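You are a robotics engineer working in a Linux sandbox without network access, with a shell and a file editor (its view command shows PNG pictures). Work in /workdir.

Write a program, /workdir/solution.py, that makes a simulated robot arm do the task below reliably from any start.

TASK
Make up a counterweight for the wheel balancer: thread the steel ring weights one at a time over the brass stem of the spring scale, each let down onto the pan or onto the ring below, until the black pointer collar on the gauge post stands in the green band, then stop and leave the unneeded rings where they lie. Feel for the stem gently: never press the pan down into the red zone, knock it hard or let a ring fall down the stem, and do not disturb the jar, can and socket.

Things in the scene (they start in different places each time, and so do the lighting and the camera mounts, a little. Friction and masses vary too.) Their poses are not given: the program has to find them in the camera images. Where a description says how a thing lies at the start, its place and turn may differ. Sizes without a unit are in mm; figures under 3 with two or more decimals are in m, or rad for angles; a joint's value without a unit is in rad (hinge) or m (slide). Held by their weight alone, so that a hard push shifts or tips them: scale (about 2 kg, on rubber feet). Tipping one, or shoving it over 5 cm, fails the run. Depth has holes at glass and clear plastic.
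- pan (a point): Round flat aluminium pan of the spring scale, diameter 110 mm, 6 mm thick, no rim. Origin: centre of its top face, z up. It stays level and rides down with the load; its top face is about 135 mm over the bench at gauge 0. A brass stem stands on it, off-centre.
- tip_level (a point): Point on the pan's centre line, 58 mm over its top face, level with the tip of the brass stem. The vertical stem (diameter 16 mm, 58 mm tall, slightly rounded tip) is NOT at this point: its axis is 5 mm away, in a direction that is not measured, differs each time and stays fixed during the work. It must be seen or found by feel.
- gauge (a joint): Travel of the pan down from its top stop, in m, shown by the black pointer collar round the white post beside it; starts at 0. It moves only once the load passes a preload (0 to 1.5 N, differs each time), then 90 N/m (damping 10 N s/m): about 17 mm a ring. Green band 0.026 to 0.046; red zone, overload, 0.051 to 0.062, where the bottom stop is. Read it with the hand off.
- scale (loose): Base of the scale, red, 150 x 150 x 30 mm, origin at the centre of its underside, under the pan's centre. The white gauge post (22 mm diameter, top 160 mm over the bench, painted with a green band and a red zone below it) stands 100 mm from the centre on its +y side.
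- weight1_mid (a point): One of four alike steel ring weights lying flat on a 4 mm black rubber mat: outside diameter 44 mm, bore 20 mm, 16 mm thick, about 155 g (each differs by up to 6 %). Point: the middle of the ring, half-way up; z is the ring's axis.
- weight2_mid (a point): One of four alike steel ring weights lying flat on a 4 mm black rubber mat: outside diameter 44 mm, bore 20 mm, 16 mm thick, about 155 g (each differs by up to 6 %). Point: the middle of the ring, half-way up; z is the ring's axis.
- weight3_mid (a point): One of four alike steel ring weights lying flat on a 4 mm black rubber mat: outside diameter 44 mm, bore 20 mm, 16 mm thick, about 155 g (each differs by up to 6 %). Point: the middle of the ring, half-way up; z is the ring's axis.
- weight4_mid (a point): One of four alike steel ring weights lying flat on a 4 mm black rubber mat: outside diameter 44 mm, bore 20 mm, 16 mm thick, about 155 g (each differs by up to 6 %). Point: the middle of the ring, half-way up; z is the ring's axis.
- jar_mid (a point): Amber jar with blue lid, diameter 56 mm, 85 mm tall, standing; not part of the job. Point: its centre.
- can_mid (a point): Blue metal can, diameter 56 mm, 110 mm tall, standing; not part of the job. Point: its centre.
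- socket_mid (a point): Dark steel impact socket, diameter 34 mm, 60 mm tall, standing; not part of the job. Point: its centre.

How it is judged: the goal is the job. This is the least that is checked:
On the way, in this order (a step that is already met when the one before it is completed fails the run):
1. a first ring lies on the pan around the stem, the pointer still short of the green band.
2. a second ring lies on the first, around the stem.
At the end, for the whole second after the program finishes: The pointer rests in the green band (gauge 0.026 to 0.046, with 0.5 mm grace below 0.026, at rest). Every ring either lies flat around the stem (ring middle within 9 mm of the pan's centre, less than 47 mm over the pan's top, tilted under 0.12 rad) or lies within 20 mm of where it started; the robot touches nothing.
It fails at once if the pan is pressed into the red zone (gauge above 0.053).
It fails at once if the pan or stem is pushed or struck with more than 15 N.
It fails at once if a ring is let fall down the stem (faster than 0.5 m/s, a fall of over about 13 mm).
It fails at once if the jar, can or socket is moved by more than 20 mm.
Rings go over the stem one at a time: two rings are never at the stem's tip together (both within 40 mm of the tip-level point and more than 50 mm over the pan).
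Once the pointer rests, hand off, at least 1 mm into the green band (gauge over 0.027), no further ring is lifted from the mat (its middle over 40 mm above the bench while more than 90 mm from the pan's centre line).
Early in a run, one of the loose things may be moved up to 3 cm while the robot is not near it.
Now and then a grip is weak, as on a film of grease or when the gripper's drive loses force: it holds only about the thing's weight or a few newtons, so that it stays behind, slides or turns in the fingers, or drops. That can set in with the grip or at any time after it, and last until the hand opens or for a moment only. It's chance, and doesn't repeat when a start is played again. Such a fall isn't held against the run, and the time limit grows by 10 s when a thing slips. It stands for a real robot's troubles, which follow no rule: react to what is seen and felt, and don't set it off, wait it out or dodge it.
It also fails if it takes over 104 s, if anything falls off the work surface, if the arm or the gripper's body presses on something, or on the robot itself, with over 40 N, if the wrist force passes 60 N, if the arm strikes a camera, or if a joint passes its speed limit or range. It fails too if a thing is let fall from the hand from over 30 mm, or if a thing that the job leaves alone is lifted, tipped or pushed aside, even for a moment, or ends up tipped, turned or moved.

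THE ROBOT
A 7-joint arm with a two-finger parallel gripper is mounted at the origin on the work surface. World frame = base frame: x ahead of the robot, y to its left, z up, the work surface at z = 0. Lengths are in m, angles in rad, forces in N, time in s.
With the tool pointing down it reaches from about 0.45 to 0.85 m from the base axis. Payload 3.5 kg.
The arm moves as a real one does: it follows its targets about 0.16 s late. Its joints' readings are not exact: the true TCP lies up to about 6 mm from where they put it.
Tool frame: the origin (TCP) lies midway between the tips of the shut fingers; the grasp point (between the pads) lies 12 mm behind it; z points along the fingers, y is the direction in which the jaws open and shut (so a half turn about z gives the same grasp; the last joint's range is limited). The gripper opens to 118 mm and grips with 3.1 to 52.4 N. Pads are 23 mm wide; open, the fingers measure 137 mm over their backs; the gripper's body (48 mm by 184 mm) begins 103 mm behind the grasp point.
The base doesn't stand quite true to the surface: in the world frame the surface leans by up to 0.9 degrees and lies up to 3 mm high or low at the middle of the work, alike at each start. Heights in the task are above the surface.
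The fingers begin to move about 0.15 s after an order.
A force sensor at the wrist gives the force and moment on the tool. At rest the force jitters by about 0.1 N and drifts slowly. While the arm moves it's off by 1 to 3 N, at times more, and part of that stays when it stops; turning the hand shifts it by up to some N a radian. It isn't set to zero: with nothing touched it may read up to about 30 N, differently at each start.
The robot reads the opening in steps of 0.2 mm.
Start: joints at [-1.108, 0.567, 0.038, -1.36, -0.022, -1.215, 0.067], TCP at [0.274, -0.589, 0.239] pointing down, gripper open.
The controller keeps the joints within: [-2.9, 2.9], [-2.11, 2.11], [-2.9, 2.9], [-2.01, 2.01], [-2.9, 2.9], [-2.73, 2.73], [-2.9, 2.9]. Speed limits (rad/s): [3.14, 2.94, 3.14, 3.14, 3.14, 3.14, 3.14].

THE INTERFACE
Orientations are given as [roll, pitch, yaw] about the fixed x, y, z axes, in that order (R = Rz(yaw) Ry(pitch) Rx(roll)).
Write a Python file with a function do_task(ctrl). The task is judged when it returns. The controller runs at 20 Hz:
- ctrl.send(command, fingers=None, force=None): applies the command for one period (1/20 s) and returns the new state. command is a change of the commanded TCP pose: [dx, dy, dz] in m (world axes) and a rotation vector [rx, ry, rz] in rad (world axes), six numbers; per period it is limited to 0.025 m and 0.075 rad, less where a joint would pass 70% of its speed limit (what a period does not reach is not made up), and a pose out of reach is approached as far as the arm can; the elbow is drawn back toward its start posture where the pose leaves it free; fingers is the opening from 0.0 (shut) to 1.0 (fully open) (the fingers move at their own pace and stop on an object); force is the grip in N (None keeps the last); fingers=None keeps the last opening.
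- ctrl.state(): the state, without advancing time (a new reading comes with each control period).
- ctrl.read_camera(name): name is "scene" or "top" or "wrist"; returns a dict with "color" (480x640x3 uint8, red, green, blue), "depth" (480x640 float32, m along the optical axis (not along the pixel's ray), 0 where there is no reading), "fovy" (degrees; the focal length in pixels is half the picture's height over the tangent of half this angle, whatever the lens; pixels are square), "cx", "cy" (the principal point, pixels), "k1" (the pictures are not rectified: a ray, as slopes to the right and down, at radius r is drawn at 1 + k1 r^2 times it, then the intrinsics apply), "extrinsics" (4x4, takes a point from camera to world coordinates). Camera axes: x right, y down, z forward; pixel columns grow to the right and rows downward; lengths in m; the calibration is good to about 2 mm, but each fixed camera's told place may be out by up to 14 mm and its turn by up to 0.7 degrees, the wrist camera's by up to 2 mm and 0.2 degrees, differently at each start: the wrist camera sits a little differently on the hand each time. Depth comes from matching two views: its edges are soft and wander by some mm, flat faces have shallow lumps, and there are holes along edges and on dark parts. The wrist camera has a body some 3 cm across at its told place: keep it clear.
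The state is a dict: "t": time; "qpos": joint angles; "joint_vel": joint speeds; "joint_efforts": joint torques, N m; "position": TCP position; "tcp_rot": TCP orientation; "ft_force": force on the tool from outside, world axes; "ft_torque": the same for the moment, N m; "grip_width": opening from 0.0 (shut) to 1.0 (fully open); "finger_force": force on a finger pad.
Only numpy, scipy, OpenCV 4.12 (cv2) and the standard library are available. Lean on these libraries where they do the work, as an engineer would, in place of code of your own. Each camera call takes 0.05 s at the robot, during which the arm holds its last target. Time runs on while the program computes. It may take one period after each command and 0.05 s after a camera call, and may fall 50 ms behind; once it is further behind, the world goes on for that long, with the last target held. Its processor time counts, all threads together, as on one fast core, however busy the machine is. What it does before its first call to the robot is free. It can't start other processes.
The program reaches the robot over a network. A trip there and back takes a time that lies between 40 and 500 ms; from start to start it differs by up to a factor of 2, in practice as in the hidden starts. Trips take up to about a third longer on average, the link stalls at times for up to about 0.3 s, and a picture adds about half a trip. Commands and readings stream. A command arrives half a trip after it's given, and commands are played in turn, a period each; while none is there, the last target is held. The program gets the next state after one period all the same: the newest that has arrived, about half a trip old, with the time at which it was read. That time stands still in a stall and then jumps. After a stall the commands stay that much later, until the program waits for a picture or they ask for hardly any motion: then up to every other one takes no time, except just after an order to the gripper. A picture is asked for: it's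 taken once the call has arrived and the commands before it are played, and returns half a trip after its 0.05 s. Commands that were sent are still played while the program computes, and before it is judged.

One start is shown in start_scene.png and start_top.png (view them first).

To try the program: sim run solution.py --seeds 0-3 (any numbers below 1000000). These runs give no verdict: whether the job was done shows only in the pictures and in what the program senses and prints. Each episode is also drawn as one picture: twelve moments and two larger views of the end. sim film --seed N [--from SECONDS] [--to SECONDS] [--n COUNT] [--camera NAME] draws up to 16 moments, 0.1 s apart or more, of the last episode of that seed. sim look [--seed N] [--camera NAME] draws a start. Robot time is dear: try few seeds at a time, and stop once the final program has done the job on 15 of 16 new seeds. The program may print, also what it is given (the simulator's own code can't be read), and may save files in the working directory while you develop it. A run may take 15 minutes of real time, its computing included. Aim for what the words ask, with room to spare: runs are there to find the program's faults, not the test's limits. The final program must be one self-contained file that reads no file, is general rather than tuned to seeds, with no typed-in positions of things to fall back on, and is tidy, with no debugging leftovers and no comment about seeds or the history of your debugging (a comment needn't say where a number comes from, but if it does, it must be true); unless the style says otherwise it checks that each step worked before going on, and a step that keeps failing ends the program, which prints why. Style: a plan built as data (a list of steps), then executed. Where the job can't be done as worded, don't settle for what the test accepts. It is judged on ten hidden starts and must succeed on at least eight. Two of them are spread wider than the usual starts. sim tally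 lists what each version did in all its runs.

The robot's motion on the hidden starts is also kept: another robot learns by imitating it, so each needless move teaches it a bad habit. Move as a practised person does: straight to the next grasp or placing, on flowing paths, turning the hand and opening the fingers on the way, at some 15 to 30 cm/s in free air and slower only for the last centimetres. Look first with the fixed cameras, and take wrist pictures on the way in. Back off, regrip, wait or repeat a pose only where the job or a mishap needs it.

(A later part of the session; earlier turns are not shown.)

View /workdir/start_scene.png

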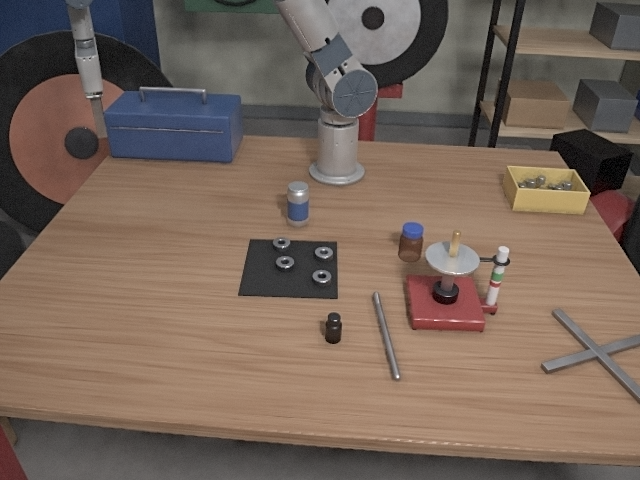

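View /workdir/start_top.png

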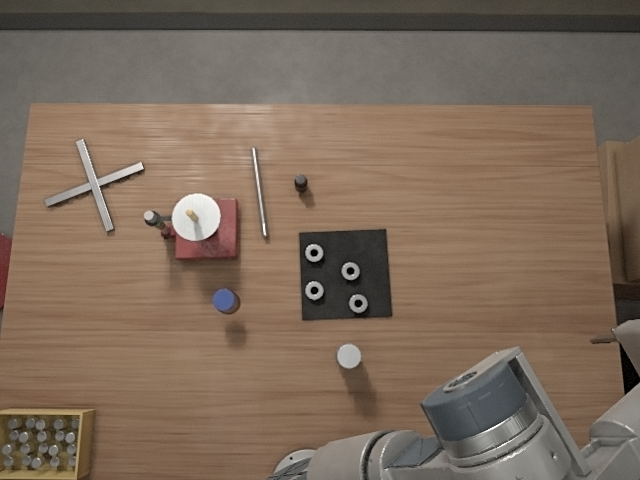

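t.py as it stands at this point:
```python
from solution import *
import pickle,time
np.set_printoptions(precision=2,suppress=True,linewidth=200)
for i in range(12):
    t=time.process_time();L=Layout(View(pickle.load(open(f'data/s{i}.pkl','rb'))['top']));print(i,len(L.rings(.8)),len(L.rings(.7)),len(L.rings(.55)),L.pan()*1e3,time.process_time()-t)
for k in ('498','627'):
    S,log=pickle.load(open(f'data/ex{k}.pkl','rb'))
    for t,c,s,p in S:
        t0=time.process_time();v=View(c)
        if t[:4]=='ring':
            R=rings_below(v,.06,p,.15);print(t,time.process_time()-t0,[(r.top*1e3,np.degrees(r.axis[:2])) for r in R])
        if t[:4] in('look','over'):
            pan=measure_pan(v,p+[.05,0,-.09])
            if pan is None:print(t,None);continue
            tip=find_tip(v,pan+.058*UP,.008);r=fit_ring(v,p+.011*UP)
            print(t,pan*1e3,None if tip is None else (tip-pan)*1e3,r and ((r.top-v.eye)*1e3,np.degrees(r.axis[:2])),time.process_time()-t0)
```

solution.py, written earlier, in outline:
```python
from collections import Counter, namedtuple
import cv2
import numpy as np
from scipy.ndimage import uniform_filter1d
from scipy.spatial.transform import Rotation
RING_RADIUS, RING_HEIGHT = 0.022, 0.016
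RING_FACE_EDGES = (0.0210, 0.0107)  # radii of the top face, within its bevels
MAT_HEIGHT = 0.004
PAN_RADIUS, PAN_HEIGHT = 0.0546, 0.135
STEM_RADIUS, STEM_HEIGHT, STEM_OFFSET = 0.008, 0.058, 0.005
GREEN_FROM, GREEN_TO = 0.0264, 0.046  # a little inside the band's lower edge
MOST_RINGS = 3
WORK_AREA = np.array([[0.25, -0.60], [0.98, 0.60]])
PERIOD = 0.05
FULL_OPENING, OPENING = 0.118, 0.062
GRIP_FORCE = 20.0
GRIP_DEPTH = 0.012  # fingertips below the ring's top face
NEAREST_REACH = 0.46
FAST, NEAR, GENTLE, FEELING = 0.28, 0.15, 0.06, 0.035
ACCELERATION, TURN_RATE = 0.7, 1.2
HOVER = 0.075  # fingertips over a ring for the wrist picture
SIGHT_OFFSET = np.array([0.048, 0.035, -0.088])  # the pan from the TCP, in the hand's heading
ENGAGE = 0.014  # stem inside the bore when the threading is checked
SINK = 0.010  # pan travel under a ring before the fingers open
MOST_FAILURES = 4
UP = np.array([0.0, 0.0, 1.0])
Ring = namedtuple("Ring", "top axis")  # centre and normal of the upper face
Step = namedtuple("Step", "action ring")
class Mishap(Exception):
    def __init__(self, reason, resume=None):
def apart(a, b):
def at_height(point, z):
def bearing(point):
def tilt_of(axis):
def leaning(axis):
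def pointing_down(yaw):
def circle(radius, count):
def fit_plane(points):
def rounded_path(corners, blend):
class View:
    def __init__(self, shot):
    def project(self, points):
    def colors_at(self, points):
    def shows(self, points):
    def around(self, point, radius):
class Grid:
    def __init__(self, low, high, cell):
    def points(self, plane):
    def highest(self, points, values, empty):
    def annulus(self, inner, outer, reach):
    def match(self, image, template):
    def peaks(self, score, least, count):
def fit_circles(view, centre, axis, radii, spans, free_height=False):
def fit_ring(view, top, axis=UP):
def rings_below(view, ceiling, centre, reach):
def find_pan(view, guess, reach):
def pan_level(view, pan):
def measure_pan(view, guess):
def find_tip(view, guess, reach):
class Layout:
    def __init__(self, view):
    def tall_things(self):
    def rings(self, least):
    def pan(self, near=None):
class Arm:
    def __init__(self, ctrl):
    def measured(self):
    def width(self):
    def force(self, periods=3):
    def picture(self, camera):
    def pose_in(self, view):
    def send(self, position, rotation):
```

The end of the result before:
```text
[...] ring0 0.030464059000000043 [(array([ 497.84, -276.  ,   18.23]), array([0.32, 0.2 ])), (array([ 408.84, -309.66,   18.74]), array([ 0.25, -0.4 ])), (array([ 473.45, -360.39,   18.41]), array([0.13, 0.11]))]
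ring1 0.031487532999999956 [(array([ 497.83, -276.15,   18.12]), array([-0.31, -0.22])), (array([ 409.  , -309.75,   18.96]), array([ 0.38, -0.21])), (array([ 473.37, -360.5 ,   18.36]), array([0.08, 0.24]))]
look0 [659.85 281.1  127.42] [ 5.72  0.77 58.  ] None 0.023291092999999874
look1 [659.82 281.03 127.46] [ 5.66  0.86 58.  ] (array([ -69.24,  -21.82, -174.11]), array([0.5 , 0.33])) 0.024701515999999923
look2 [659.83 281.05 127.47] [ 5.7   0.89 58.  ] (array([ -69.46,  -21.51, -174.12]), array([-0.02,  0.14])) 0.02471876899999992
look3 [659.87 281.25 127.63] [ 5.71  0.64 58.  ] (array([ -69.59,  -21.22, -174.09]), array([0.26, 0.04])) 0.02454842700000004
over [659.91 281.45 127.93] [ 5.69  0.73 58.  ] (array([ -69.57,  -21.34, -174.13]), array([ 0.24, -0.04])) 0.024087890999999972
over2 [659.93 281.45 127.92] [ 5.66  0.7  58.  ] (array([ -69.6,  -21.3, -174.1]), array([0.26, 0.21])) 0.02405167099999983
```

```bash
cd /workdir; cat solution.py harness.py > dev.py; sim run dev.py --seeds 0-2
```

```text
seed 0: ran (42.93 s, 0.1 s of it while the program computed)
  peaks (forces smoothed over 0.04 s; joint_speed as a share of its limit): {'wrist_N': 9.79, 'joint_speed': 0.29}
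  printed:
    dbg bore [ 0.2776 -0.2359  0.    ] Ring(top=array([ 0.0017,  0.0009, -0.0122]), axis=array([ 0.0029,  0.0013, -1.    ])) -0.0005992554763318836 [-0.3896 -0.0046 -3.5758] [-0.0841 -0.005   0.805 ]
    dbg lay [-0.0082  0.1754  1.1236]
    dbg stack [0.0149 0.0158 0.0172]
    ring 1 lies on the scale, gauge 6.2 mm
    dbg bore [ 0.103  -0.8812  0.    ] Ring(top=array([ 0.0003,  0.0009, -0.0116]), axis=array([ 0.0119,  0.0039, -0.9999])) -0.0005637921770800525 [ 0.0535  0.141  -2.918 ] [-0.3065  0.2881 -0.5831]
    dbg lay [ 0.5372 -0.4255 -0.2424]
    dbg stack [0.031  0.0319 0.0328]
    ring 2 lies on the scale, gauge 23.1 mm
    dbg bore [ 0.4146 -1.1306  0.    ] Ring(top=array([-0.0002,  0.001 , -0.0108]), axis=array([ 0.0081,  0.004 , -1.    ])) -0.00047007373731697277 [ 0.0077  0.2498 -3.4819] [-0.0768  0.1069 -0.1567]
    dbg lay [0.211  0.846  0.0606]
    dbg stack [0.0467 0.0477 0.0487]
    ring 3 lies on the scale, gauge 39.7 mm
    done: the pointer stands in the green band
    survey0@0.6 reach1@0.6 grasp1@3.6 carry1@6.6 thread1@8.9 lay1@11.9 read1@13.6 reach2@15.0 grasp2@17.0 carry2@18.9 thread2@21.5 lay2@24.6 read2@26.0 reach3@27.6 grasp3@29.5 carry3@32.6 thread3@35.2 lay3@38.4 read3@39.5
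    rec 19668
seed 1: ran (46.98 s, 0.11 s of it while the program computed)
  peaks (forces smoothed over 0.04 s; joint_speed as a share of its limit): {'wrist_N': 24.76, 'joint_speed': 0.3}
  printed:
    dbg bore [0.7744 0.1192 0.    ] Ring(top=array([-0.0015, -0.0012, -0.0118]), axis=array([ 0.0097,  0.003 , -0.9999])) 2.4153648021940644e-06 [-0.3988 -0.0024 -3.6689] [ 0.3403 -0.3659  1.1872]
    dbg lay [-0.8088 -0.0252  1.8847]
    dbg stack [0.0152 0.0162 0.0172]
    ring 1 lies on the scale, gauge 0.8 mm
    dbg bore [1.0331 0.8559 0.    ] Ring(top=array([ 0.0006, -0.0011, -0.0125]), axis=array([ 0.0041,  0.0014, -1.    ])) 1.639876805784035e-05 [ 0.0606  0.2587 -2.8851] [-0.7381 -0.3999  0.4225]
    dbg lay [0.2765 0.4001 0.817 ]
    dbg stack [0.0312 0.0321 0.0329]
    ring 2 lies on the scale, gauge 17.7 mm
    dbg bore [1.1783 0.3918 0.    ] Ring(top=array([-0.0003, -0.0011, -0.0115]), axis=array([ 0.0028, -0.0043, -1.    ])) 5.765071137983635e-05 [ 0.2155  0.2912 -3.3506] [ 0.0291  0.1293 -0.121 ]
    dbg lay [-0.0971 -0.0413  0.2276]
    dbg stack [0.047  0.0479 0.049 ]
    ring 3 lies on the scale, gauge 35.6 mm
    done: the pointer stands in the green band
    survey0@0.5 reach1@0.5 grasp1@2.7 carry1@6.1 thread1@9.3 lay1@12.3 read1@13.9 reach2@15.3 grasp2@18.3 carry2@20.6 thread2@24.2 lay2@27.2 read2@28.6 reach3@30.0 grasp3@32.9 carry3@36.3 thread3@39.8 lay3@42.6 read3@43.7
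    rec 92271
seed 2: ran (40.66 s, 0.1 s of it while the program computed)
  peaks (forces smoothed over 0.04 s; joint_speed as a share of its limit): {'wrist_N': 27.71, 'joint_speed': 0.3}
  printed:
    dbg bore [0.7665 0.176  0.    ] Ring(top=array([ 0.0018,  0.0005, -0.0115]), axis=array([ 0.002 , -0.0044, -1.    ])) 0.00020418797597052118 [-0.2323  0.2393 -3.6287] [-0.6684  0.1762  1.1684]
    dbg lay [-0.0441 -0.0428  1.7612]
    dbg stack [0.0156 0.0165 0.0178]
    ring 1 lies on the scale, gauge 7.7 mm
    dbg bore [-0.1538  0.1288  0.    ] Ring(top=array([-0.0007,  0.0004, -0.0123]), axis=array([-0.0051, -0.0147, -0.9999])) 0.0002580751501928963 [-0.2256  0.185  -3.664 ] [0.5267 0.3279 0.2113]
    dbg lay [ 0.4845 -0.2715 -0.6036]
    dbg stack [0.0316 0.0324 0.0335]
    ring 2 lies on the scale, gauge 24.6 mm
    dbg bore [-0.071   1.1344  0.    ] Ring(top=array([-0.0001,  0.0005, -0.0115]), axis=array([ 0.0014, -0.013 , -0.9999])) 0.00011119048226754247 [ 0.0872  0.2528 -3.3754] [-0.1731  0.6351  0.002 ]
    dbg lay [0.9629 0.1684 0.4045]
    dbg stack [0.0474 0.0482 0.049 ]
    ring 3 lies on the scale, gauge 39.7 mm
    done: the pointer stands in the green band
    survey0@0.3 reach1@0.3 grasp1@3.6 carry1@6.4 thread1@8.5 lay1@11.4 read1@12.9 reach2@14.2 grasp2@15.8 carry2@18.7 thread2@20.9 lay2@23.8 read2@25.2 reach3@26.6 grasp3@28.5 carry3@31.2 thread3@33.8 lay3@36.5 read3@37.5
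    rec 10717
seed 0 drawn, picture: /workdir/pics/film_17_0.png
seed 1 drawn, picture: /workdir/pics/film_17_1.png
seed 2 drawn, picture: /workdir/pics/film_17_2.png
3 run
```

```bash
cd /workdir; cat > lg.py <<'E'
import pickle,numpy as np,sys
np.set_printoptions(precision=1,suppress=True,linewidth=200)
S,L=pickle.load(open(f'data/r{sys.argv[1]}.pkl','rb'))
A=np.array([l[1] for l in L]);p0=S[1][3]['position'];f0=None
for (t,_),a in zip(L,A):
    if t in sys.argv[2:]:
        if f0 is None:f0=a[7:10]
        print(t,'%.2f'%a[0],(a[1:4]+p0)*1e3,(a[4:7]-a[1:4]-p0)*1e3,a[7:10]-f0,'%.1f %.1f'%(a[10]*118,a[11]))
print('q range',A[:,12:].min(0),A[:,12:].max(0))
E
python3 lg.py 10717 grasp1 grasp2 thread2 lay2
```

View /workdir/pics/film_17_2.png

```text
grasp1 3.87 [700.  -52.5  94.9] [0.4 0.3 4. ] [0. 0. 0.] 62.0 0.0
grasp1 3.92 [699.9 -52.5  94.8] [0.5 0.1 3.3] [ 0.1  0.4 -0.3] 62.0 0.0
grasp1 3.96 [699.8 -52.5  94.5] [ 0.7 -0.1  3.2] [ 0.3  0.2 -0.4] 62.0 0.0
grasp1 4.02 [699.6 -52.5  93.9] [ 0.9 -0.2  3.4] [ 0.2  0.3 -0.7] 62.0 0.0
grasp1 4.07 [699.3 -52.4  93.1] [ 1.2 -0.3  3.9] [ 0.9 -0.3 -0.8] 62.0 0.0
grasp1 4.12 [698.9 -52.4  92.1] [ 1.4 -0.3  4.5] [-0.  -0.3  0.1] 62.0 0.0
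grasp1 4.15 [698.4 -52.4  90.9] [ 1.7 -0.3  5.5] [-0.5  0.4 -0.1] 62.0 0.0
grasp1 4.22 [697.8 -52.3  89.4] [ 1.7 -1.2  6.3] [ 0.2  0.4 -0.3] 62.0 0.0
grasp1 4.27 [697.1 -52.3  87.7] [ 1.9 -1.5  7.3] [ 1.   0.4 -0.3] 62.0 0.0
grasp1 4.31 [696.4 -52.2  85.8] [ 2.4 -1.2  8.3] [ 0.5  0.2 -0.2] 62.0 0.0
grasp1 4.37 [695.5 -52.1  83.6] [ 2.7 -0.6  9. ] [-1.2  0.8 -0.4] 62.0 0.0
grasp1 4.42 [694.6 -52.1  81.3] [ 3.1 -0.2  9.9] [-1.2 -0.1 -0.8] 62.0 0.0
grasp1 4.45 [693.6 -52.   78.8] [ 3.8 -0.1 11.3] [ 0.2  1.5 -0.4] 62.0 0.0
grasp1 4.52 [692.6 -51.9  76.2] [ 3.9 -0.1 11.5] [-1.2  0.9  1.3] 62.0 0.0
grasp1 4.56 [691.6 -51.8  73.6] [ 4.2 -0.2 12.4] [ 1.   1.  -1.1] 62.0 0.0
grasp1 4.61 [690.6 -51.7  71. ] [ 4.4 -0.2 12.8] [ 0.6 -0.8  0.9] 62.0 0.0
grasp1 4.67 [689.6 -51.6  68.5] [ 4.3 -0.2 12.7] [0.8 1.1 1.1] 62.0 0.0
grasp1 4.72 [688.7 -51.6  66.1] [ 4.3 -0.2 12.7] [ 1.  -0.   1.2] 62.0 0.0
grasp1 4.77 [687.8 -51.5  63.9] [ 4.2 -0.2 12.5] [ 1.2  1.6 -0.1] 62.0 0.0
grasp1 4.82 [687.1 -51.4  62. ] [ 4.  -0.2 12.1] [ 1.1  2.6 -0.7] 62.0 0.0
grasp1 4.87 [686.4 -51.4  60.3] [ 3.7 -0.2 11.5] [ 0.2  1.3 -0.4] 62.0 0.0
grasp1 4.92 [685.8 -51.3  58.9] [ 3.4 -0.2 10.9] [-0.3  0.3 -1.4] 62.0 0.0
grasp1 4.97 [685.3 -51.3  57.6] [ 3.1 -0.2 10.2] [-1.6  0.6 -0.8] 62.0 0.0
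grasp1 5.01 [684.9 -51.3  56.6] [ 2.9 -0.2  9.6] [-0.2  0.3 -1.9] 62.0 0.0
grasp1 5.06 [684.6 -51.2  55.8] [ 2.4 -0.2  8.4] [-0.6  1.1 -1.2] 62.0 0.0
grasp1 5.12 [684.4 -51.2  55.3] [ 1.8 -0.1  6.9] [-0.2  0.4 -1.4] 62.0 0.0
grasp1 5.17 [684.3 -51.2  54.9] [ 1.3 -0.1  5.6] [-0.9  1.  -1.2] 62.0 0.0
grasp1 5.22 [684.2 -51.2  54.8] [ 0.8 -0.1  4.5] [-0.1  1.4 -1.9] 62.0 0.0
grasp1 5.26 [684.2 -51.2  54.7] [ 0.5 -0.   3.6] [0.2 2.  0.2] 62.0 0.0
grasp1 5.32 [684.2 -51.2  54.4] [ 0.1 -0.   2.9] [-0.2  2.1 -1.6] 62.0 0.0
grasp1 5.37 [684.2 -51.2  53.3] [-0.1  0.   3.5] [-0.8  2.3 -1.1] 62.0 0.0
grasp1 5.42 [684.2 -51.2  50.7] [-0.2  0.1  5.7] [-1.3  2.5 -0.5] 62.0 0.0
grasp1 5.47 [684.2 -51.2  46.3] [-0.   0.2  9.8] [-0.7  1.7 -0.4] 62.0 0.0
grasp1 5.52 [684.2 -51.2  40.4] [ 0.2  0.2 15.4] [-1.4  1.5  0.1] 62.0 0.0
grasp1 5.57 [684.2 -51.2  33.4] [ 0.5  0.1 21.5] [-0.9  2.4  0.1] 62.0 0.0
grasp1 5.62 [684.2 -51.2  26. ] [ 0.4 -0.3 27.2] [-0.7  2.   0.3] 62.0 0.0
grasp1 5.67 [684.2 -51.2  19. ] [ 0.6 -1.2 31.4] [-0.3  1.3 -0.8] 62.0 0.0
grasp1 5.72 [684.2 -51.2  13.1] [ 1.  -1.9 33.3] [0.3 1.  0.7] 62.0 0.0
grasp1 5.77 [684.2 -51.2   8.8] [ 1.3 -2.1 32.1] [0.1 0.7 1.1] 62.0 0.0
grasp1 5.82 [684.2 -51.2   6.2] [ 0.9 -1.8 27.9] [-0.1  1.8 -1.3] 62.0 0.0
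grasp1 5.87 [684.2 -51.2   5. ] [ 0.4 -1.5 21.9] [-1.1 -0.5 -0.7] 62.0 0.0
grasp1 5.91 [684.2 -51.2   4.7] [-0.  -1.1 16.5] [-0.1 -0.2 -0. ] 62.0 0.0
grasp1 5.97 [684.2 -51.2   4.7] [-0.5 -0.8  9.6] [-1.6  2.5 -1. ] 62.0 0.0
grasp1 6.00 [684.2 -51.2   4.7] [-0.6 -0.6  6.6] [-0.8  1.3 -1.3] 62.0 0.0
grasp1 6.07 [684.2 -51.2   4.7] [-0.8 -0.4  2.6] [-1.3  1.9 -0.3] 62.0 0.0
grasp1 6.32 [684.2 -51.2   4.7] [-1.8 -0.1  0.3] [-0.4  1.6 -0.4] 56.9 0.0
grasp1 6.37 [684.2 -51.2   4.7] [-1.9 -0.1  0.3] [-0.4  2.  -0.5] 47.6 0.0
grasp1 6.42 [684.2 -51.2   4.7] [-2.  -0.2  0.2] [-0.2  1.5  1.7] 42.5 20.0
grasp2 16.02 [609.3 -60.4  92.3] [ 0.3 -1.3  3.6] [-0.2  1.5 -0.2] 62.0 0.0
grasp2 16.07 [609.3 -60.4  92.2] [ 0.4 -1.3  3.1] [-0.4  2.1 -0.4] 62.0 0.0
grasp2 16.12 [609.3 -60.4  91.9] [ 0.4 -1.2  2.9] [-0.7  1.8 -0.4] 62.0 0.0
grasp2 16.18 [609.2 -60.4  91.4] [ 0.5 -1.1  3.1] [-0.8  1.8 -0.4] 62.0 0.0
grasp2 16.23 [609.2 -60.5  90.7] [ 0.4 -1.2  3.4] [-0.4  1.7 -0.1] 62.0 0.0
grasp2 16.27 [609.2 -60.6  89.9] [ 0.1 -1.9  3.9] [-0.4  1.5 -0.3] 62.0 0.0
grasp2 16.32 [609.1 -60.6  88.8] [-0.3 -2.6  4.4] [0.1 1.7 0.4] 62.0 0.0
grasp2 16.38 [609.  -60.7  87.6] [-0.9 -2.8  4.9] [-0.2  1.3  0.1] 62.0 0.0
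grasp2 16.42 [609.  -60.8  86.1] [-1.3 -2.6  5.6] [-0.   1.3 -0.1] 62.0 0.0
grasp2 16.47 [608.9 -61.   84.5] [-1.9 -2.3  6.2] [-0.2  0.5 -0.8] 62.0 0.0
grasp2 16.52 [608.8 -61.1  82.7] [-2.7 -2.   6.7] [ 0.1  0.5 -0.6] 62.0 0.0
grasp2 16.57 [608.7 -61.2  80.7] [-3.4 -1.8  7.3] [-0.1  0.6 -0.7] 62.0 0.0
grasp2 16.62 [608.6 -61.4  78.5] [-4.2 -1.7  7.8] [-0.4  2.3 -0.7] 62.0 0.0
grasp2 16.68 [608.5 -61.6  76.1] [-4.9 -1.6  8.4] [-1.3  1.6 -1. ] 62.0 0.0
grasp2 16.73 [608.4 -61.8  73.7] [-4.9 -1.5  9.3] [-1.5  0.3 -0.8] 62.0 0.0
grasp2 16.77 [608.2 -61.9  71.2] [-4.7 -1.5 10. ] [-1.4  0.7 -0.5] 62.0 0.0
grasp2 16.79 [608.1 -62.1  68.9] [-4.6 -1.4 11.7] [-0.8  0.6 -0.5] 62.0 0.0
grasp2 16.79 [608.  -62.3  66.7] [-4.5 -1.2 13.9] [-0.8  0.6 -0.5] 62.0 0.0
grasp2 16.79 [607.9 -62.4  64.7] [-4.4 -1.  15.9] [-0.8  0.6 -0.5] 62.0 0.0
grasp2 16.98 [607.8 -62.6  62.9] [-4.9 -1.6  9.8] [ 0.4  0.7 -0.7] 62.0 0.0
grasp2 17.02 [607.7 -62.7  61.2] [-5.1 -1.7 10. ] [ 1.2  1.  -0.5] 62.0 0.0
grasp2 17.07 [607.7 -62.8  59.8] [-5.1 -1.5 10.2] [ 0.8  1.8 -0.3] 62.0 0.0
grasp2 17.12 [607.6 -62.9  58.6] [-4.8 -1.2 10.6] [-0.5  2.  -1. ] 62.0 0.0
grasp2 17.18 [607.6 -63.   57.5] [-4.6 -1.2 10.4] [-1.3  0.  -0.3] 62.0 0.0
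grasp2 17.23 [607.5 -63.   56.6] [-4.6 -1.4  9.6] [ 0.   1.6 -0.8] 62.0 0.0
grasp2 17.27 [607.5 -63.1  56. ] [-4.8 -1.6  8.4] [0.7 1.2 0.3] 62.0 0.0
grasp2 17.32 [607.5 -63.1  55.5] [-5.  -1.8  7. ] [ 0.4  1.8 -0.1] 62.0 0.0
grasp2 17.38 [607.4 -63.1  55.2] [-5.1 -1.9  5.5] [ 0.1  2.7 -0.2] 62.0 0.0
grasp2 17.43 [607.4 -63.2  55.1] [-5.2 -2.   4.1] [ 0.1  1.3 -1. ] 62.0 0.0
grasp2 17.47 [607.4 -63.2  55. ] [-5.3 -2.1  3. ] [-0.2  0.1 -2.3] 62.0 0.0
grasp2 17.52 [607.4 -63.2  54.8] [-5.4 -2.1  2.1] [ 0.2  0.6 -0.6] 62.0 0.0
grasp2 17.57 [607.4 -63.2  53.6] [-5.4 -2.2  2.1] [ 1.1  0.7 -0.6] 62.0 0.0
grasp2 17.62 [607.4 -63.2  51. ] [-5.5 -2.3  4.1] [ 0.6 -0.2  0.8] 62.0 0.0
grasp2 17.67 [607.4 -63.2  46.7] [-5.5 -2.4  7.8] [-0.6  0.2 -0.7] 62.0 0.0
grasp2 17.73 [607.4 -63.2  40.7] [-5.5 -2.4 13.3] [-0.1 -0.3 -0.9] 62.0 0.0
grasp2 17.77 [607.4 -63.2  33.8] [-5.4 -2.5 20.1] [-0.2 -0.2 -1.1] 62.0 0.0
grasp2 17.82 [607.4 -63.2  26.3] [-4.8 -2.5 27.7] [ 0.2  0.4 -0.3] 62.0 0.0
grasp2 17.87 [607.4 -63.2  19.4] [-3.8 -2.6 34.9] [ 0.   0.3 -0.1] 62.0 0.0
grasp2 17.92 [607.4 -63.2  13.4] [-2.6 -2.3 40.6] [-0.4 -0.8  0.1] 62.0 0.0
grasp2 17.98 [607.4 -63.2   9.1] [-0.7 -1.  43.1] [-1.2  0.1  0.6] 62.0 0.0
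grasp2 18.02 [607.4 -63.2   6.5] [ 1.4  0.1 42.6] [-0.7 -1.1  1. ] 62.0 0.0
grasp2 18.07 [607.4 -63.2   5.3] [ 3.7  0.8 39.3] [0.7 0.7 1.4] 62.0 0.0
grasp2 18.12 [607.4 -63.2   5. ] [ 4.5  1.  33.4] [0.9 0.7 0.4] 62.0 0.0
grasp2 18.17 [607.4 -63.2   5. ] [ 3.8  0.9 27.3] [ 1.3 -0.7 -0.2] 62.0 0.0
grasp2 18.23 [607.4 -63.2   5. ] [ 2.3  0.6 18.7] [ 1.6 -0.3 -1. ] 62.0 0.0
grasp2 18.27 [607.4 -63.2   5. ] [ 1.3  0.3 12.3] [ 1.   0.6 -0.6] 62.0 0.0
grasp2 18.32 [607.4 -63.2   5. ] [0.6 0.1 7.3] [ 1.1  0.1 -0.4] 62.0 0.0
grasp2 18.38 [607.4 -63.2   5. ] [ 0.2 -0.1  3.9] [ 0.3 -0.2 -0.6] 62.0 0.0
grasp2 18.42 [607.4 -63.2   5. ] [ 0.1 -0.2  2.3] [-0.1  0.1 -0.9] 62.0 0.0
grasp2 18.48 [607.4 -63.2   5. ] [ 0.2 -0.4  1.4] [ 0.3  0.4 -0.5] 62.0 0.0
grasp2 18.52 [607.4 -63.2   5. ] [ 0.2 -0.5  0.9] [ 0.2  0.6 -1.1] 62.0 0.0
grasp2 18.57 [607.4 -63.2   5. ] [ 0.1 -0.5  0.4] [ 0.2  0.5 -0.9] 62.0 0.0
grasp2 18.62 [607.4 -63.2   5. ] [-0.1 -0.5 -0. ] [-0.2 -0.  -0.5] 60.4 0.0
grasp2 18.68 [607.4 -63.2   5. ] [-0.4 -0.4 -0.5] [ 0.2 -0.1 -0.3] 51.1 0.0
grasp2 18.73 [607.4 -63.2   5. ] [-0.2 -0.3 -0.8] [-1.6  1.3  9. ] 43.0 20.1
thread2 20.99 [630.6 147.9 220.3] [-0.4 -1.3  0.7] [-0.4  1.9 -2.1] 42.8 20.0
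thread2 21.04 [631.2 148.8 220.3] [-0.9 -1.9  0.8] [-0.5  2.4 -1.6] 42.8 20.0
thread2 21.09 [632.6 150.9 220.3] [-2.3 -3.8  0.9] [-0.5  2.  -2. ] 42.8 20.0
thread2 21.13 [635.  154.3 220.3] [-4.6 -7.   0.9] [-0.7  1.5 -2.1] 42.8 20.0
thread2 21.19 [638.3 158.9 220.3] [ -7.6 -11.    1. ] [-1.2  1.8 -2. ] 42.8 20.0
thread2 21.24 [642.2 164.5 220.3] [-11.  -15.3   1.1] [-1.5  2.5 -2.2] 42.8 20.0
thread2 21.29 [646.3 170.4 220.3] [-14.1 -19.3   1.3] [-0.8  2.1 -1.7] 42.8 20.0
thread2 21.33 [650.5 176.4 220.3] [-16.9 -22.9   1.4] [-1.3  2.1 -0.9] 42.8 20.0
thread2 21.38 [654.7 182.4 219.9] [-18.7 -25.1   1.8] [-1.1  1.9 -2.3] 42.8 20.0
thread2 21.44 [658.7 188.1 218. ] [-19.1 -25.8   3.6] [-1.1  0.9 -1.9] 42.8 20.0
thread2 21.48 [662.1 193.  213.9] [-19.7 -26.7   7.4] [-0.9  1.8 -2.2] 42.8 20.0
thread2 21.54 [664.4 196.2 207.8] [-17.6 -24.5  13.1] [-1.1  1.3 -2.7] 42.8 20.0
thread2 21.59 [665.4 197.7 201.3] [-14.6 -21.   19.1] [-1.7  0.5 -1.8] 42.8 20.0
thread2 21.64 [665.6 198.  195.6] [-10.7 -16.3  23.7] [-1.9  2.2 -1.6] 42.8 20.0
thread2 21.69 [665.6 198.  191.5] [ -6.9 -11.5  25.2] [-1.1  1.4  0.3] 42.8 20.0
thread2 21.74 [665.6 198.  189. ] [-4.8 -7.4 23.5] [-0.1  2.3 -0.2] 42.8 20.0
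thread2 21.79 [665.6 198.  187.9] [-4.6 -4.3 19. ] [-1.   1.  -2.5] 42.8 20.0
thread2 21.84 [665.6 198.  187.6] [-3.3 -1.3 13.8] [ 0.5  0.6 -3.1] 42.8 20.0
thread2 21.89 [665.6 198.  187.6] [-1.2  0.9  9.9] [ 0.5  0.8 -1.3] 42.8 20.0
thread2 21.94 [665.6 198.  187.6] [0.8 1.5 7.4] [-0.3  1.1 -2. ] 42.8 20.0
thread2 21.99 [665.6 198.  187.6] [1.8 1.1 5.6] [ 0.4  1.3 -2.3] 42.8 20.0
thread2 22.03 [665.6 198.  187.6] [1.9 0.4 4.5] [ 0.   1.3 -1.7] 42.8 20.0
thread2 22.08 [665.6 198.  187.6] [ 1.8 -0.4  3.5] [-0.1  1.4 -1.9] 42.8 20.0
thread2 22.13 [665.6 198.  187.6] [ 1.7 -1.   3. ] [-0.6  1.5 -1.4] 42.8 20.0
thread2 22.18 [665.6 198.  187.6] [ 1.6 -1.4  2.7] [-0.5  1.9 -1.5] 42.8 20.0
thread2 22.23 [665.6 198.  187.6] [ 1.4 -1.2  2.4] [-0.5  1.5 -1.9] 42.8 20.0
thread2 22.29 [665.6 198.  187.6] [ 1.1 -0.9  2.1] [-0.6  1.9 -1.8] 42.8 20.0
thread2 22.33 [665.6 198.  187.6] [ 0.9 -0.8  1.8] [-0.4  1.8 -1.6] 42.8 20.0
thread2 22.39 [665.6 198.  187.6] [ 0.7 -0.7  1.5] [-0.2  1.6 -1.6] 42.8 20.0
thread2 22.44 [665.6 198.  187.6] [ 0.5 -0.6  1.3] [-0.8  1.5 -2. ] 42.8 20.0
thread2 22.49 [665.6 198.  187.6] [ 0.3 -0.6  1.1] [-0.6  1.7 -1.9] 42.8 20.0
thread2 22.54 [665.6 198.  187.6] [ 0.1 -0.6  0.9] [-0.6  1.4 -2. ] 42.8 20.0
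thread2 22.59 [665.6 198.  187.6] [-0.  -0.6  0.8] [-0.4  1.3 -2. ] 42.8 20.0
thread2 22.64 [665.6 198.  187.6] [-0.2 -0.5  0.6] [-0.5  1.5 -1.7] 42.8 20.0
thread2 22.68 [665.6 198.  187.6] [-0.3 -0.6  0.5] [-0.6  1.7 -1.9] 42.8 20.0
thread2 22.74 [665.6 198.  187.6] [-0.5 -0.6  0.4] [-0.6  1.5 -1.8] 42.8 20.0
thread2 22.79 [665.6 198.  187.6] [-0.7 -0.6  0.2] [-0.8  1.4 -1.8] 42.8 20.0
thread2 22.84 [665.6 198.  187.6] [-0.8 -0.6  0.1] [-0.6  1.7 -2. ] 42.8 20.0
thread2 22.89 [665.6 198.  187.4] [-0.9 -0.6  0.3] [-0.8  1.4 -1.8] 42.8 20.0
thread2 22.94 [665.6 198.  186.6] [-1.1 -0.7  1. ] [-0.5  1.7 -2. ] 42.8 20.0
thread2 22.99 [665.6 198.  185.2] [-1.2 -0.7  2.2] [-0.7  1.6 -2.1] 42.8 20.0
thread2 23.04 [665.6 198.  183.6] [-1.3 -0.7  3.7] [-0.7  1.8 -2. ] 42.8 20.0
thread2 23.08 [665.6 198.  181.9] [-1.4 -0.8  5.3] [-0.5  1.8 -2.1] 42.8 20.0
thread2 23.12 [665.6 198.  180.3] [-1.3 -0.7  6.7] [-0.9  1.5 -1.3] 42.8 20.0
thread2 23.19 [665.6 198.  178.6] [-0.6 -0.5  7.7] [-0.3  1.5 -1.6] 42.8 20.0
thread2 23.24 [665.6 198.  177. ] [-0.1 -0.3  8.5] [-0.6  1.5 -2. ] 42.8 20.0
thread2 23.29 [665.6 198.  175.3] [ 0.6 -0.1  9.2] [-1.1  1.7 -1.6] 42.8 20.0
thread2 23.34 [665.6 198.  173.7] [1.3 0.1 9.9] [-0.4  1.6 -1.6] 42.8 20.0
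thread2 23.39 [665.6 198.  172. ] [ 2.1  0.4 10.4] [ 0.1  2.7 -1.5] 42.8 20.0
thread2 23.44 [665.6 198.  170.7] [ 2.1  0.4 10.2] [-0.3  1.8 -1.2] 42.8 20.0
thread2 23.49 [665.6 198.  169.9] [1.7 0.2 9. ] [-0.5  1.6 -1.5] 42.8 20.0
thread2 23.54 [665.6 198.  169.6] [1.2 0.1 7.3] [-0.5  2.1 -1.8] 42.8 20.0
thread2 23.59 [665.6 198.  169.6] [0.9 0.  5.5] [ 0.4  1.8 -1.3] 42.8 20.0
thread2 23.64 [665.6 198.  169.6] [ 0.7 -0.1  3.8] [-0.5  1.7 -1.9] 42.8 20.0
lay2 23.88 [665.6 198.  169.4] [ 0.2 -0.2  1.3] [-0.6  1.6 -1.8] 42.8 20.0
lay2 23.93 [665.6 198.  168.3] [ 0.2 -0.2  2.3] [-0.8  1.6 -1.8] 42.8 20.0
lay2 23.98 [665.6 198.  166.3] [ 0.2 -0.2  4.3] [-0.8  1.6 -1.7] 42.8 20.0
lay2 24.03 [665.6 198.  163.6] [ 0.2 -0.2  7. ] [-0.7  1.7 -1.8] 42.8 20.0
lay2 24.08 [665.6 198.  160.7] [ 0.2 -0.2  9.7] [-0.6  1.6 -1.3] 42.8 20.0
lay2 24.13 [665.6 198.  157.8] [ 0.3 -0.2 11.9] [-0.1  1.8 -0.9] 42.8 20.0
lay2 24.18 [665.6 198.  154.9] [ 0.3 -0.2 13.4] [ 0.1  1.9 -1.2] 42.8 20.0
lay2 24.23 [665.7 198.  152.1] [ 0.3 -0.2 14.2] [-0.5  1.5 -1. ] 42.8 20.0
lay2 24.24 [665.7 198.  149.2] [ 0.2 -0.2 16.6] [-0.5  1.6 -1.2] 42.8 20.0
lay2 24.33 [665.7 198.  146.3] [ 0.1 -0.3 14.5] [-1.2  1.4 -1.2] 42.8 20.0
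lay2 24.38 [665.7 198.  143.4] [-0.  -0.3 14.5] [-1.1  1.7 -1.9] 42.8 20.0
lay2 24.43 [665.7 198.  140.6] [-0.1 -0.3 14.7] [-0.8  1.5 -2.3] 42.8 20.0
lay2 24.48 [665.7 198.  137.7] [-0.1 -0.3 15.2] [-0.5  1.7 -0.9] 42.8 20.0
lay2 24.53 [665.7 198.  135. ] [-0.  -0.3 15.4] [-0.7  1.2 -1.2] 42.8 20.0
lay2 24.58 [665.7 198.  133. ] [ 0.  -0.3 14.9] [-0.4  1.2 -2.1] 42.8 20.0
lay2 24.63 [665.7 198.  131.9] [ 0.  -0.3 13.2] [-0.3  1.3 -2.3] 42.8 20.0
lay2 24.68 [665.7 198.  131.6] [ 0.  -0.3 10.7] [-0.4  1.4 -2.6] 42.8 20.0
lay2 24.73 [665.7 198.  131.6] [ 0.1 -0.3  7.9] [-0.1  1.1 -2.5] 42.8 20.0
lay2 24.77 [665.7 198.  131.6] [ 0.1 -0.3  5.8] [ 0.2  2.1 -1.8] 42.8 20.0
lay2 24.82 [665.7 198.  131.6] [ 0.  -0.3  3.7] [-0.6  2.3 -1.7] 42.8 20.0
lay2 24.88 [665.7 198.  131.6] [-0.1 -0.3  2. ] [-0.3  2.2 -1.2] 42.8 20.0
lay2 24.93 [665.7 198.  131.6] [-0.1 -0.3  1.2] [-0.5  1.9 -1.3] 42.8 20.0
lay2 24.98 [665.7 198.  131.6] [-0.  -0.3  1. ] [-0.6  1.7 -1.1] 42.8 20.0
lay2 25.03 [665.7 198.  131.6] [ 0.  -0.3  1. ] [-0.6  1.9 -0.4] 45.5 0.0
lay2 25.06 [665.7 198.  131.6] [ 0.1 -0.3  1. ] [-0.5  1.7 -0.3] 49.3 0.0
lay2 25.06 [665.7 198.  131.6] [ 0.1 -0.3  1. ] [-0.5  1.7 -0.3] 49.3 0.0
lay2 25.06 [665.7 198.  131.6] [ 0.1 -0.3  1. ] [-0.5  1.7 -0.3] 49.3 0.0
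lay2 25.23 [665.7 198.  131.6] [-0.  -0.3  1. ] [-0.4  1.7 -0.4] 61.7 0.0
q range [-1.1  0.4 -0.2 -1.8 -0.3 -1.2 -0.4] [ 0.3  0.8  0.3 -1.3  0.2 -0.6  0.9]
```

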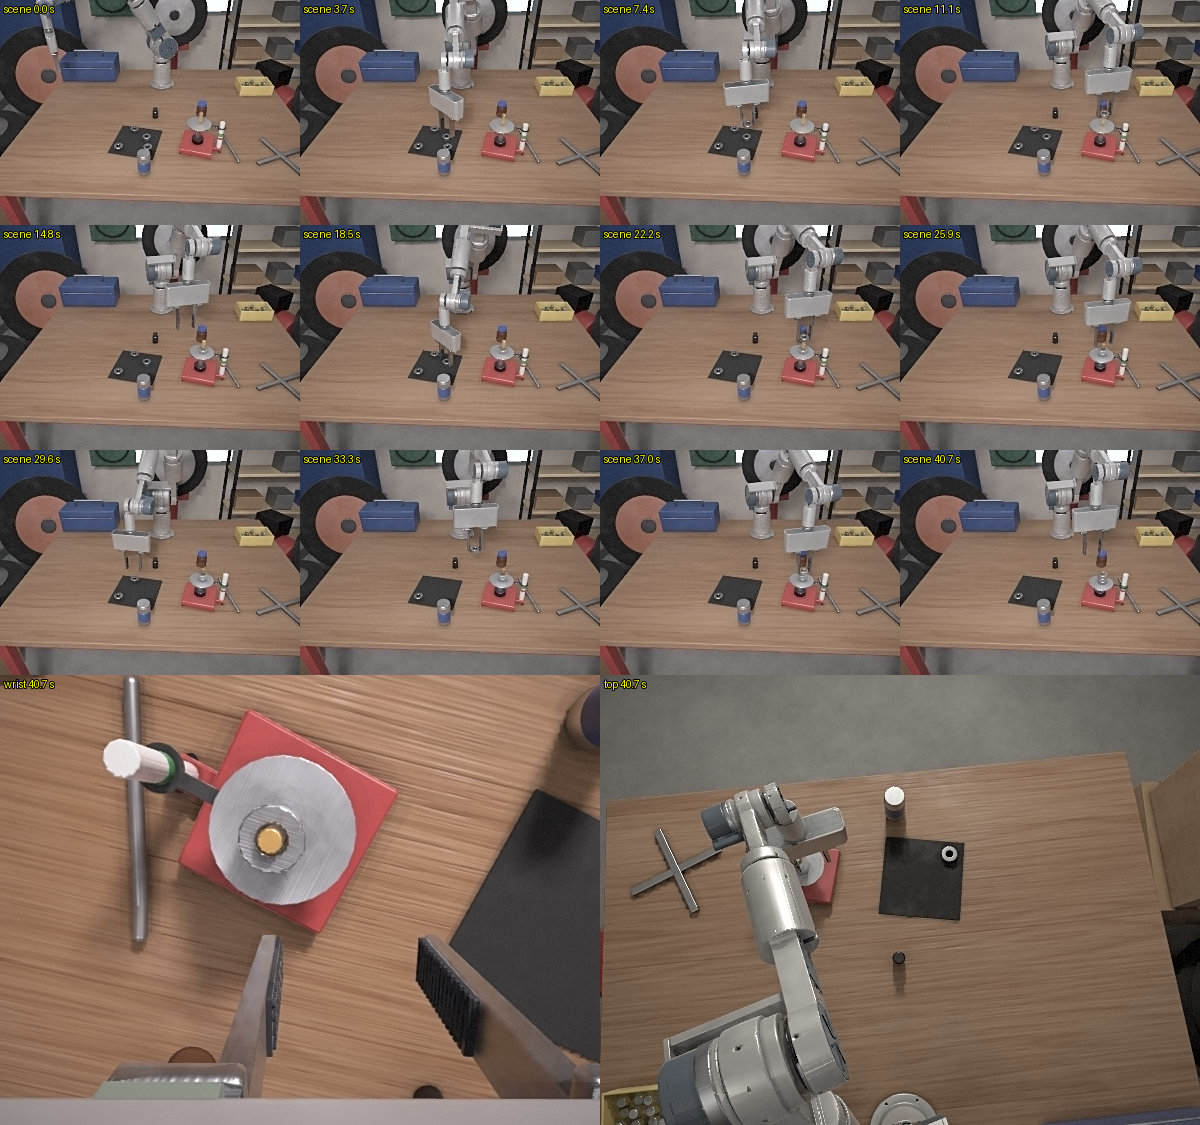

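```bash
cd /workdir; cat > t.py <<'E'
from solution import *
import pickle
np.set_printoptions(precision=1,suppress=True,linewidth=200)
for k in('19668','92271','10717'):
    S,L=pickle.load(open(f'data/r{k}.pkl','rb'));A=np.array([l[1] for l in L]);p0=S[1][3]['position']
    for n in '123':
        i=[j for j,l in enumerate(L) if l[0]=='carry'+n][0]
        print(k,n,'Fz',A[i-4:i+9,9]-A[i-6,9],'Fxy',np.abs(A[i-4:i+9,7:9]-A[i-6,7:9]).max(0),'z',(A[i-4:i+4,6])*1e3)
S,L=pickle.load(open(f'data/r10717.pkl','rb'))
ims=[]
for t,n,c,s in S:
    if t in('grasp1','grasp2') and n=='wrist':
        v=View(c);P=v.cloud;m=(P[:,2]<.07)&(P[:,2]>.007);im=c['color'][...,::-1].copy()
        for u in v.project(P[m]).round().astype(int):cv2.circle(im,tuple(u),0,(0,0,255))
        ims.append(im)
cv2.imwrite('pics/z.png',np.hstack(ims))
E
python3 t.py
```

View /workdir/pics/z.png

```text
19668 1 Fz [-0.5 -1.  -0.8  0.8  2.5  4.   4.5  6.1  7.8  3.6 -2.3 -2.2 -3. ] Fxy [4.1 2.2] z [16.8 10.8  4.   4.   3.9  3.9  3.9  3.9]
19668 2 Fz [ 0.6  0.6  0.7  1.   1.2  1.2  1.1  1.1  4.4  8.4 10.  10.1 -2.9] Fxy [1.8 4.2] z [5.4 5.3 5.3 5.3 5.3 5.3 5.3 5.3]
19668 3 Fz [0.7 0.9 0.7 2.  2.  2.1 2.  1.9 2.7 3.5 5.7 5.6 5.6] Fxy [1.1 1.3] z [6.  5.9 5.8 5.8 5.8 5.8 5.8 5.8]
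92271 1 Fz [-1.7 -0.7  0.4  2.   2.6  5.2  4.6  5.   2.7 -2.4 -2.  -2.8 -3. ] Fxy [2.  1.1] z [12.   6.3  6.3  6.2  6.2  6.2  6.2  6.2]
92271 2 Fz [ 0.1  0.3  0.2  5.7 16.2 27.2 23.2 21.6 20.8 16.   1.1 -1.4 -2.2] Fxy [3.7 6.7] z [6.8 6.5 6.3 6.1 6.  6.  6.  6. ]
92271 3 Fz [ 0.5  0.5  0.5  3.3  5.6  8.2 10.5 12.5 13.9 14.5 14.  -1.8 -2.8] Fxy [1.9 2.4] z [7.3 7.1 7.  6.9 6.9 6.9 6.9 6.9]
10717 1 Fz [ 0.8  0.6  0.6  2.7  4.4  2.9  4.6  3.4 -1.6 -1.4 -1.3 -1.5 -1.2] Fxy [2.9 1.2] z [7.3 5.  5.  4.9 4.9 4.9 4.9 4.9]
10717 2 Fz [-0.5 -0.   0.1  9.4 14.4 10.4  9.4 10.9 10.7 10.7 10.7 10.7 -2.3] Fxy [3.5 2.4] z [5.4 5.  4.5 4.3 4.2 4.3 4.3 4.3]
10717 3 Fz [ 0.  -0.1  0.   5.5  9.7 15.4 20.1 24.4 27.2 25.9 23.4 21.8 15.6] Fxy [4.7 5.1] z [6.3 6.2 6.1 6.  6.  5.9 5.9 5.8]
```

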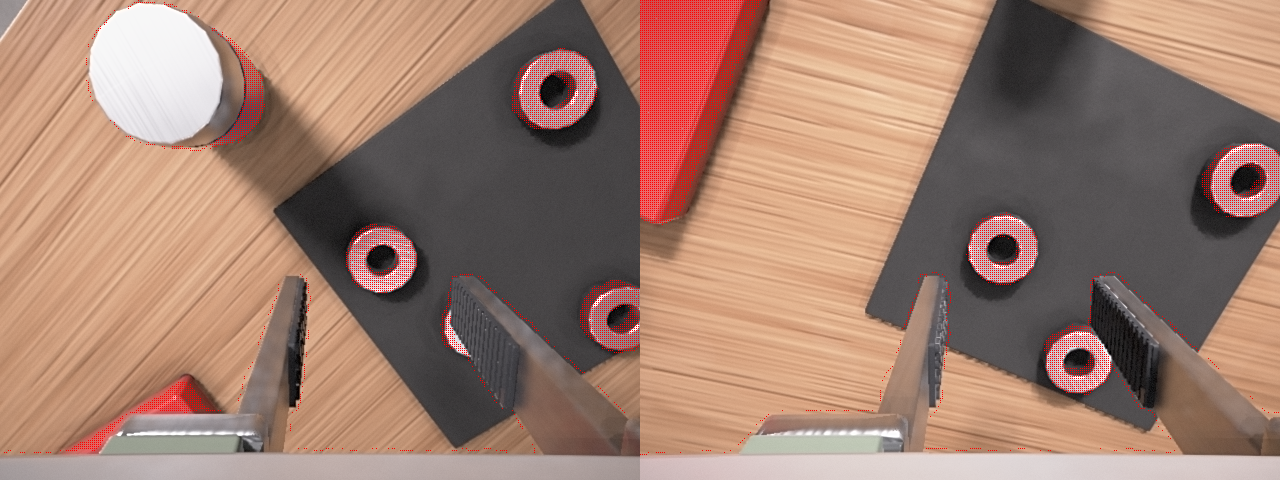

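```bash
cd /workdir; cat > bore.py <<'E'
from solution import *
import pickle,sys
np.set_printoptions(precision=2,suppress=True,linewidth=200)
rows=[]
for k in sys.argv[1:]:
    S,L=pickle.load(open(f'data/r{k}.pkl','rb'));s=S[1][3]
    T=np.eye(4);T[:3,:3]=Rotation.from_euler('xyz',s['tcp_rot']).as_matrix();T[:3,3]=s['position'];H=np.linalg.inv(S[1][2]['extrinsics'])@T
    row=[];tip=None
    def crop(v,c,marks,half):
        u=v.project(c);M=np.array([[300/2/half,0,150-u[0]*150/half],[0,150/half,150-u[1]*150/half]])
        im=cv2.warpAffine(v.color[...,::-1],M,(300,300),flags=cv2.INTER_CUBIC)
        for P,col in marks:
            for q in v.project(P):cv2.circle(im,tuple(np.rint(M@np.r_[q,1]).astype(int)),1,col,-1)
        return im
    for t,n,c,s in S:
        if n!='wrist' or t[:-1] not in('carry','thread'):continue
        v=View(c);T=v.pose@H;p=T[:3,3]
        if t[:5]=='carry':
            pan=measure_pan(v,p+Rotation.from_matrix(T[:3,:3]).apply(SIGHT_OFFSET*[1,-1,-1]));tip=find_tip(v,pan+.058*UP,.008)
            row.append(crop(v,tip,[(tip+circle(.0077,16),(255,0,0))],28));print(k,t,(tip-pan)*1e3,np.hypot(*(tip-pan)[:2])*1e3,tip*1e3)
        else:
            r=fit_ring(v,p+.012*UP);t2=find_tip(v,tip,.003)
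            row.append(crop(v,r.top,[(t2+circle(.0077,16),(255,0,0)),(r.top+circle(.0107,24),(0,0,255)),(r.top+circle(.021,36),(0,0,255))],60))
            print('   tip-ring',(t2-r.top)*1e3)
    row+=[row[0]*0]*6;rows.append(np.hstack(row[:6]))
cv2.imwrite('pics/z.png',np.vstack(rows))
E
python3 bore.py 19668 92271 10717
```

View /workdir/pics/z.png

```text
19668 carry1 [-3.21  3.77 58.  ] 4.951887608605985 [484.3  250.58 187.86]
   tip-ring [-0.11 -0.25 -3.57]
19668 carry2 [-2.82  3.89 58.  ] 4.808413966222617 [484.7  250.67 181.78]
   tip-ring [ 0.16 -0.74 -2.92]
19668 carry3 [-2.95  4.16 58.  ] 5.094440316209332 [484.45 250.88 164.76]
   tip-ring [ 0.42 -0.89 -3.48]
92271 carry1 [ 5.69  0.56 58.  ] 5.715333949348751 [665.38 281.81 186.11]
   tip-ring [ 0.38  0.12 -3.67]
92271 carry2 [ 5.35 -0.12 58.  ] 5.348397211349198 [665.07 281.15 185.25]
   tip-ring [ 1.09  1.11 -2.88]
92271 carry3 [ 5.09  0.34 58.  ] 5.102777466950624 [664.68 281.45 168.31]
   tip-ring [ 1.39  0.68 -3.35]
10717 carry1 [-1.46  5.2  58.  ] 5.402221497757826 [665.04 198.08 187.61]
   tip-ring [ 0.52  0.41 -3.63]
10717 carry2 [-1.35  4.58 58.  ] 4.772355470967172 [665.13 197.45 179.97]
   tip-ring [-0.37  0.31 -3.67]
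10717 carry3 [-1.28  4.48 58.  ] 4.662116222710611 [665.16 197.2  163.04]
   tip-ring [ 0.03  1.39 -3.38]
```

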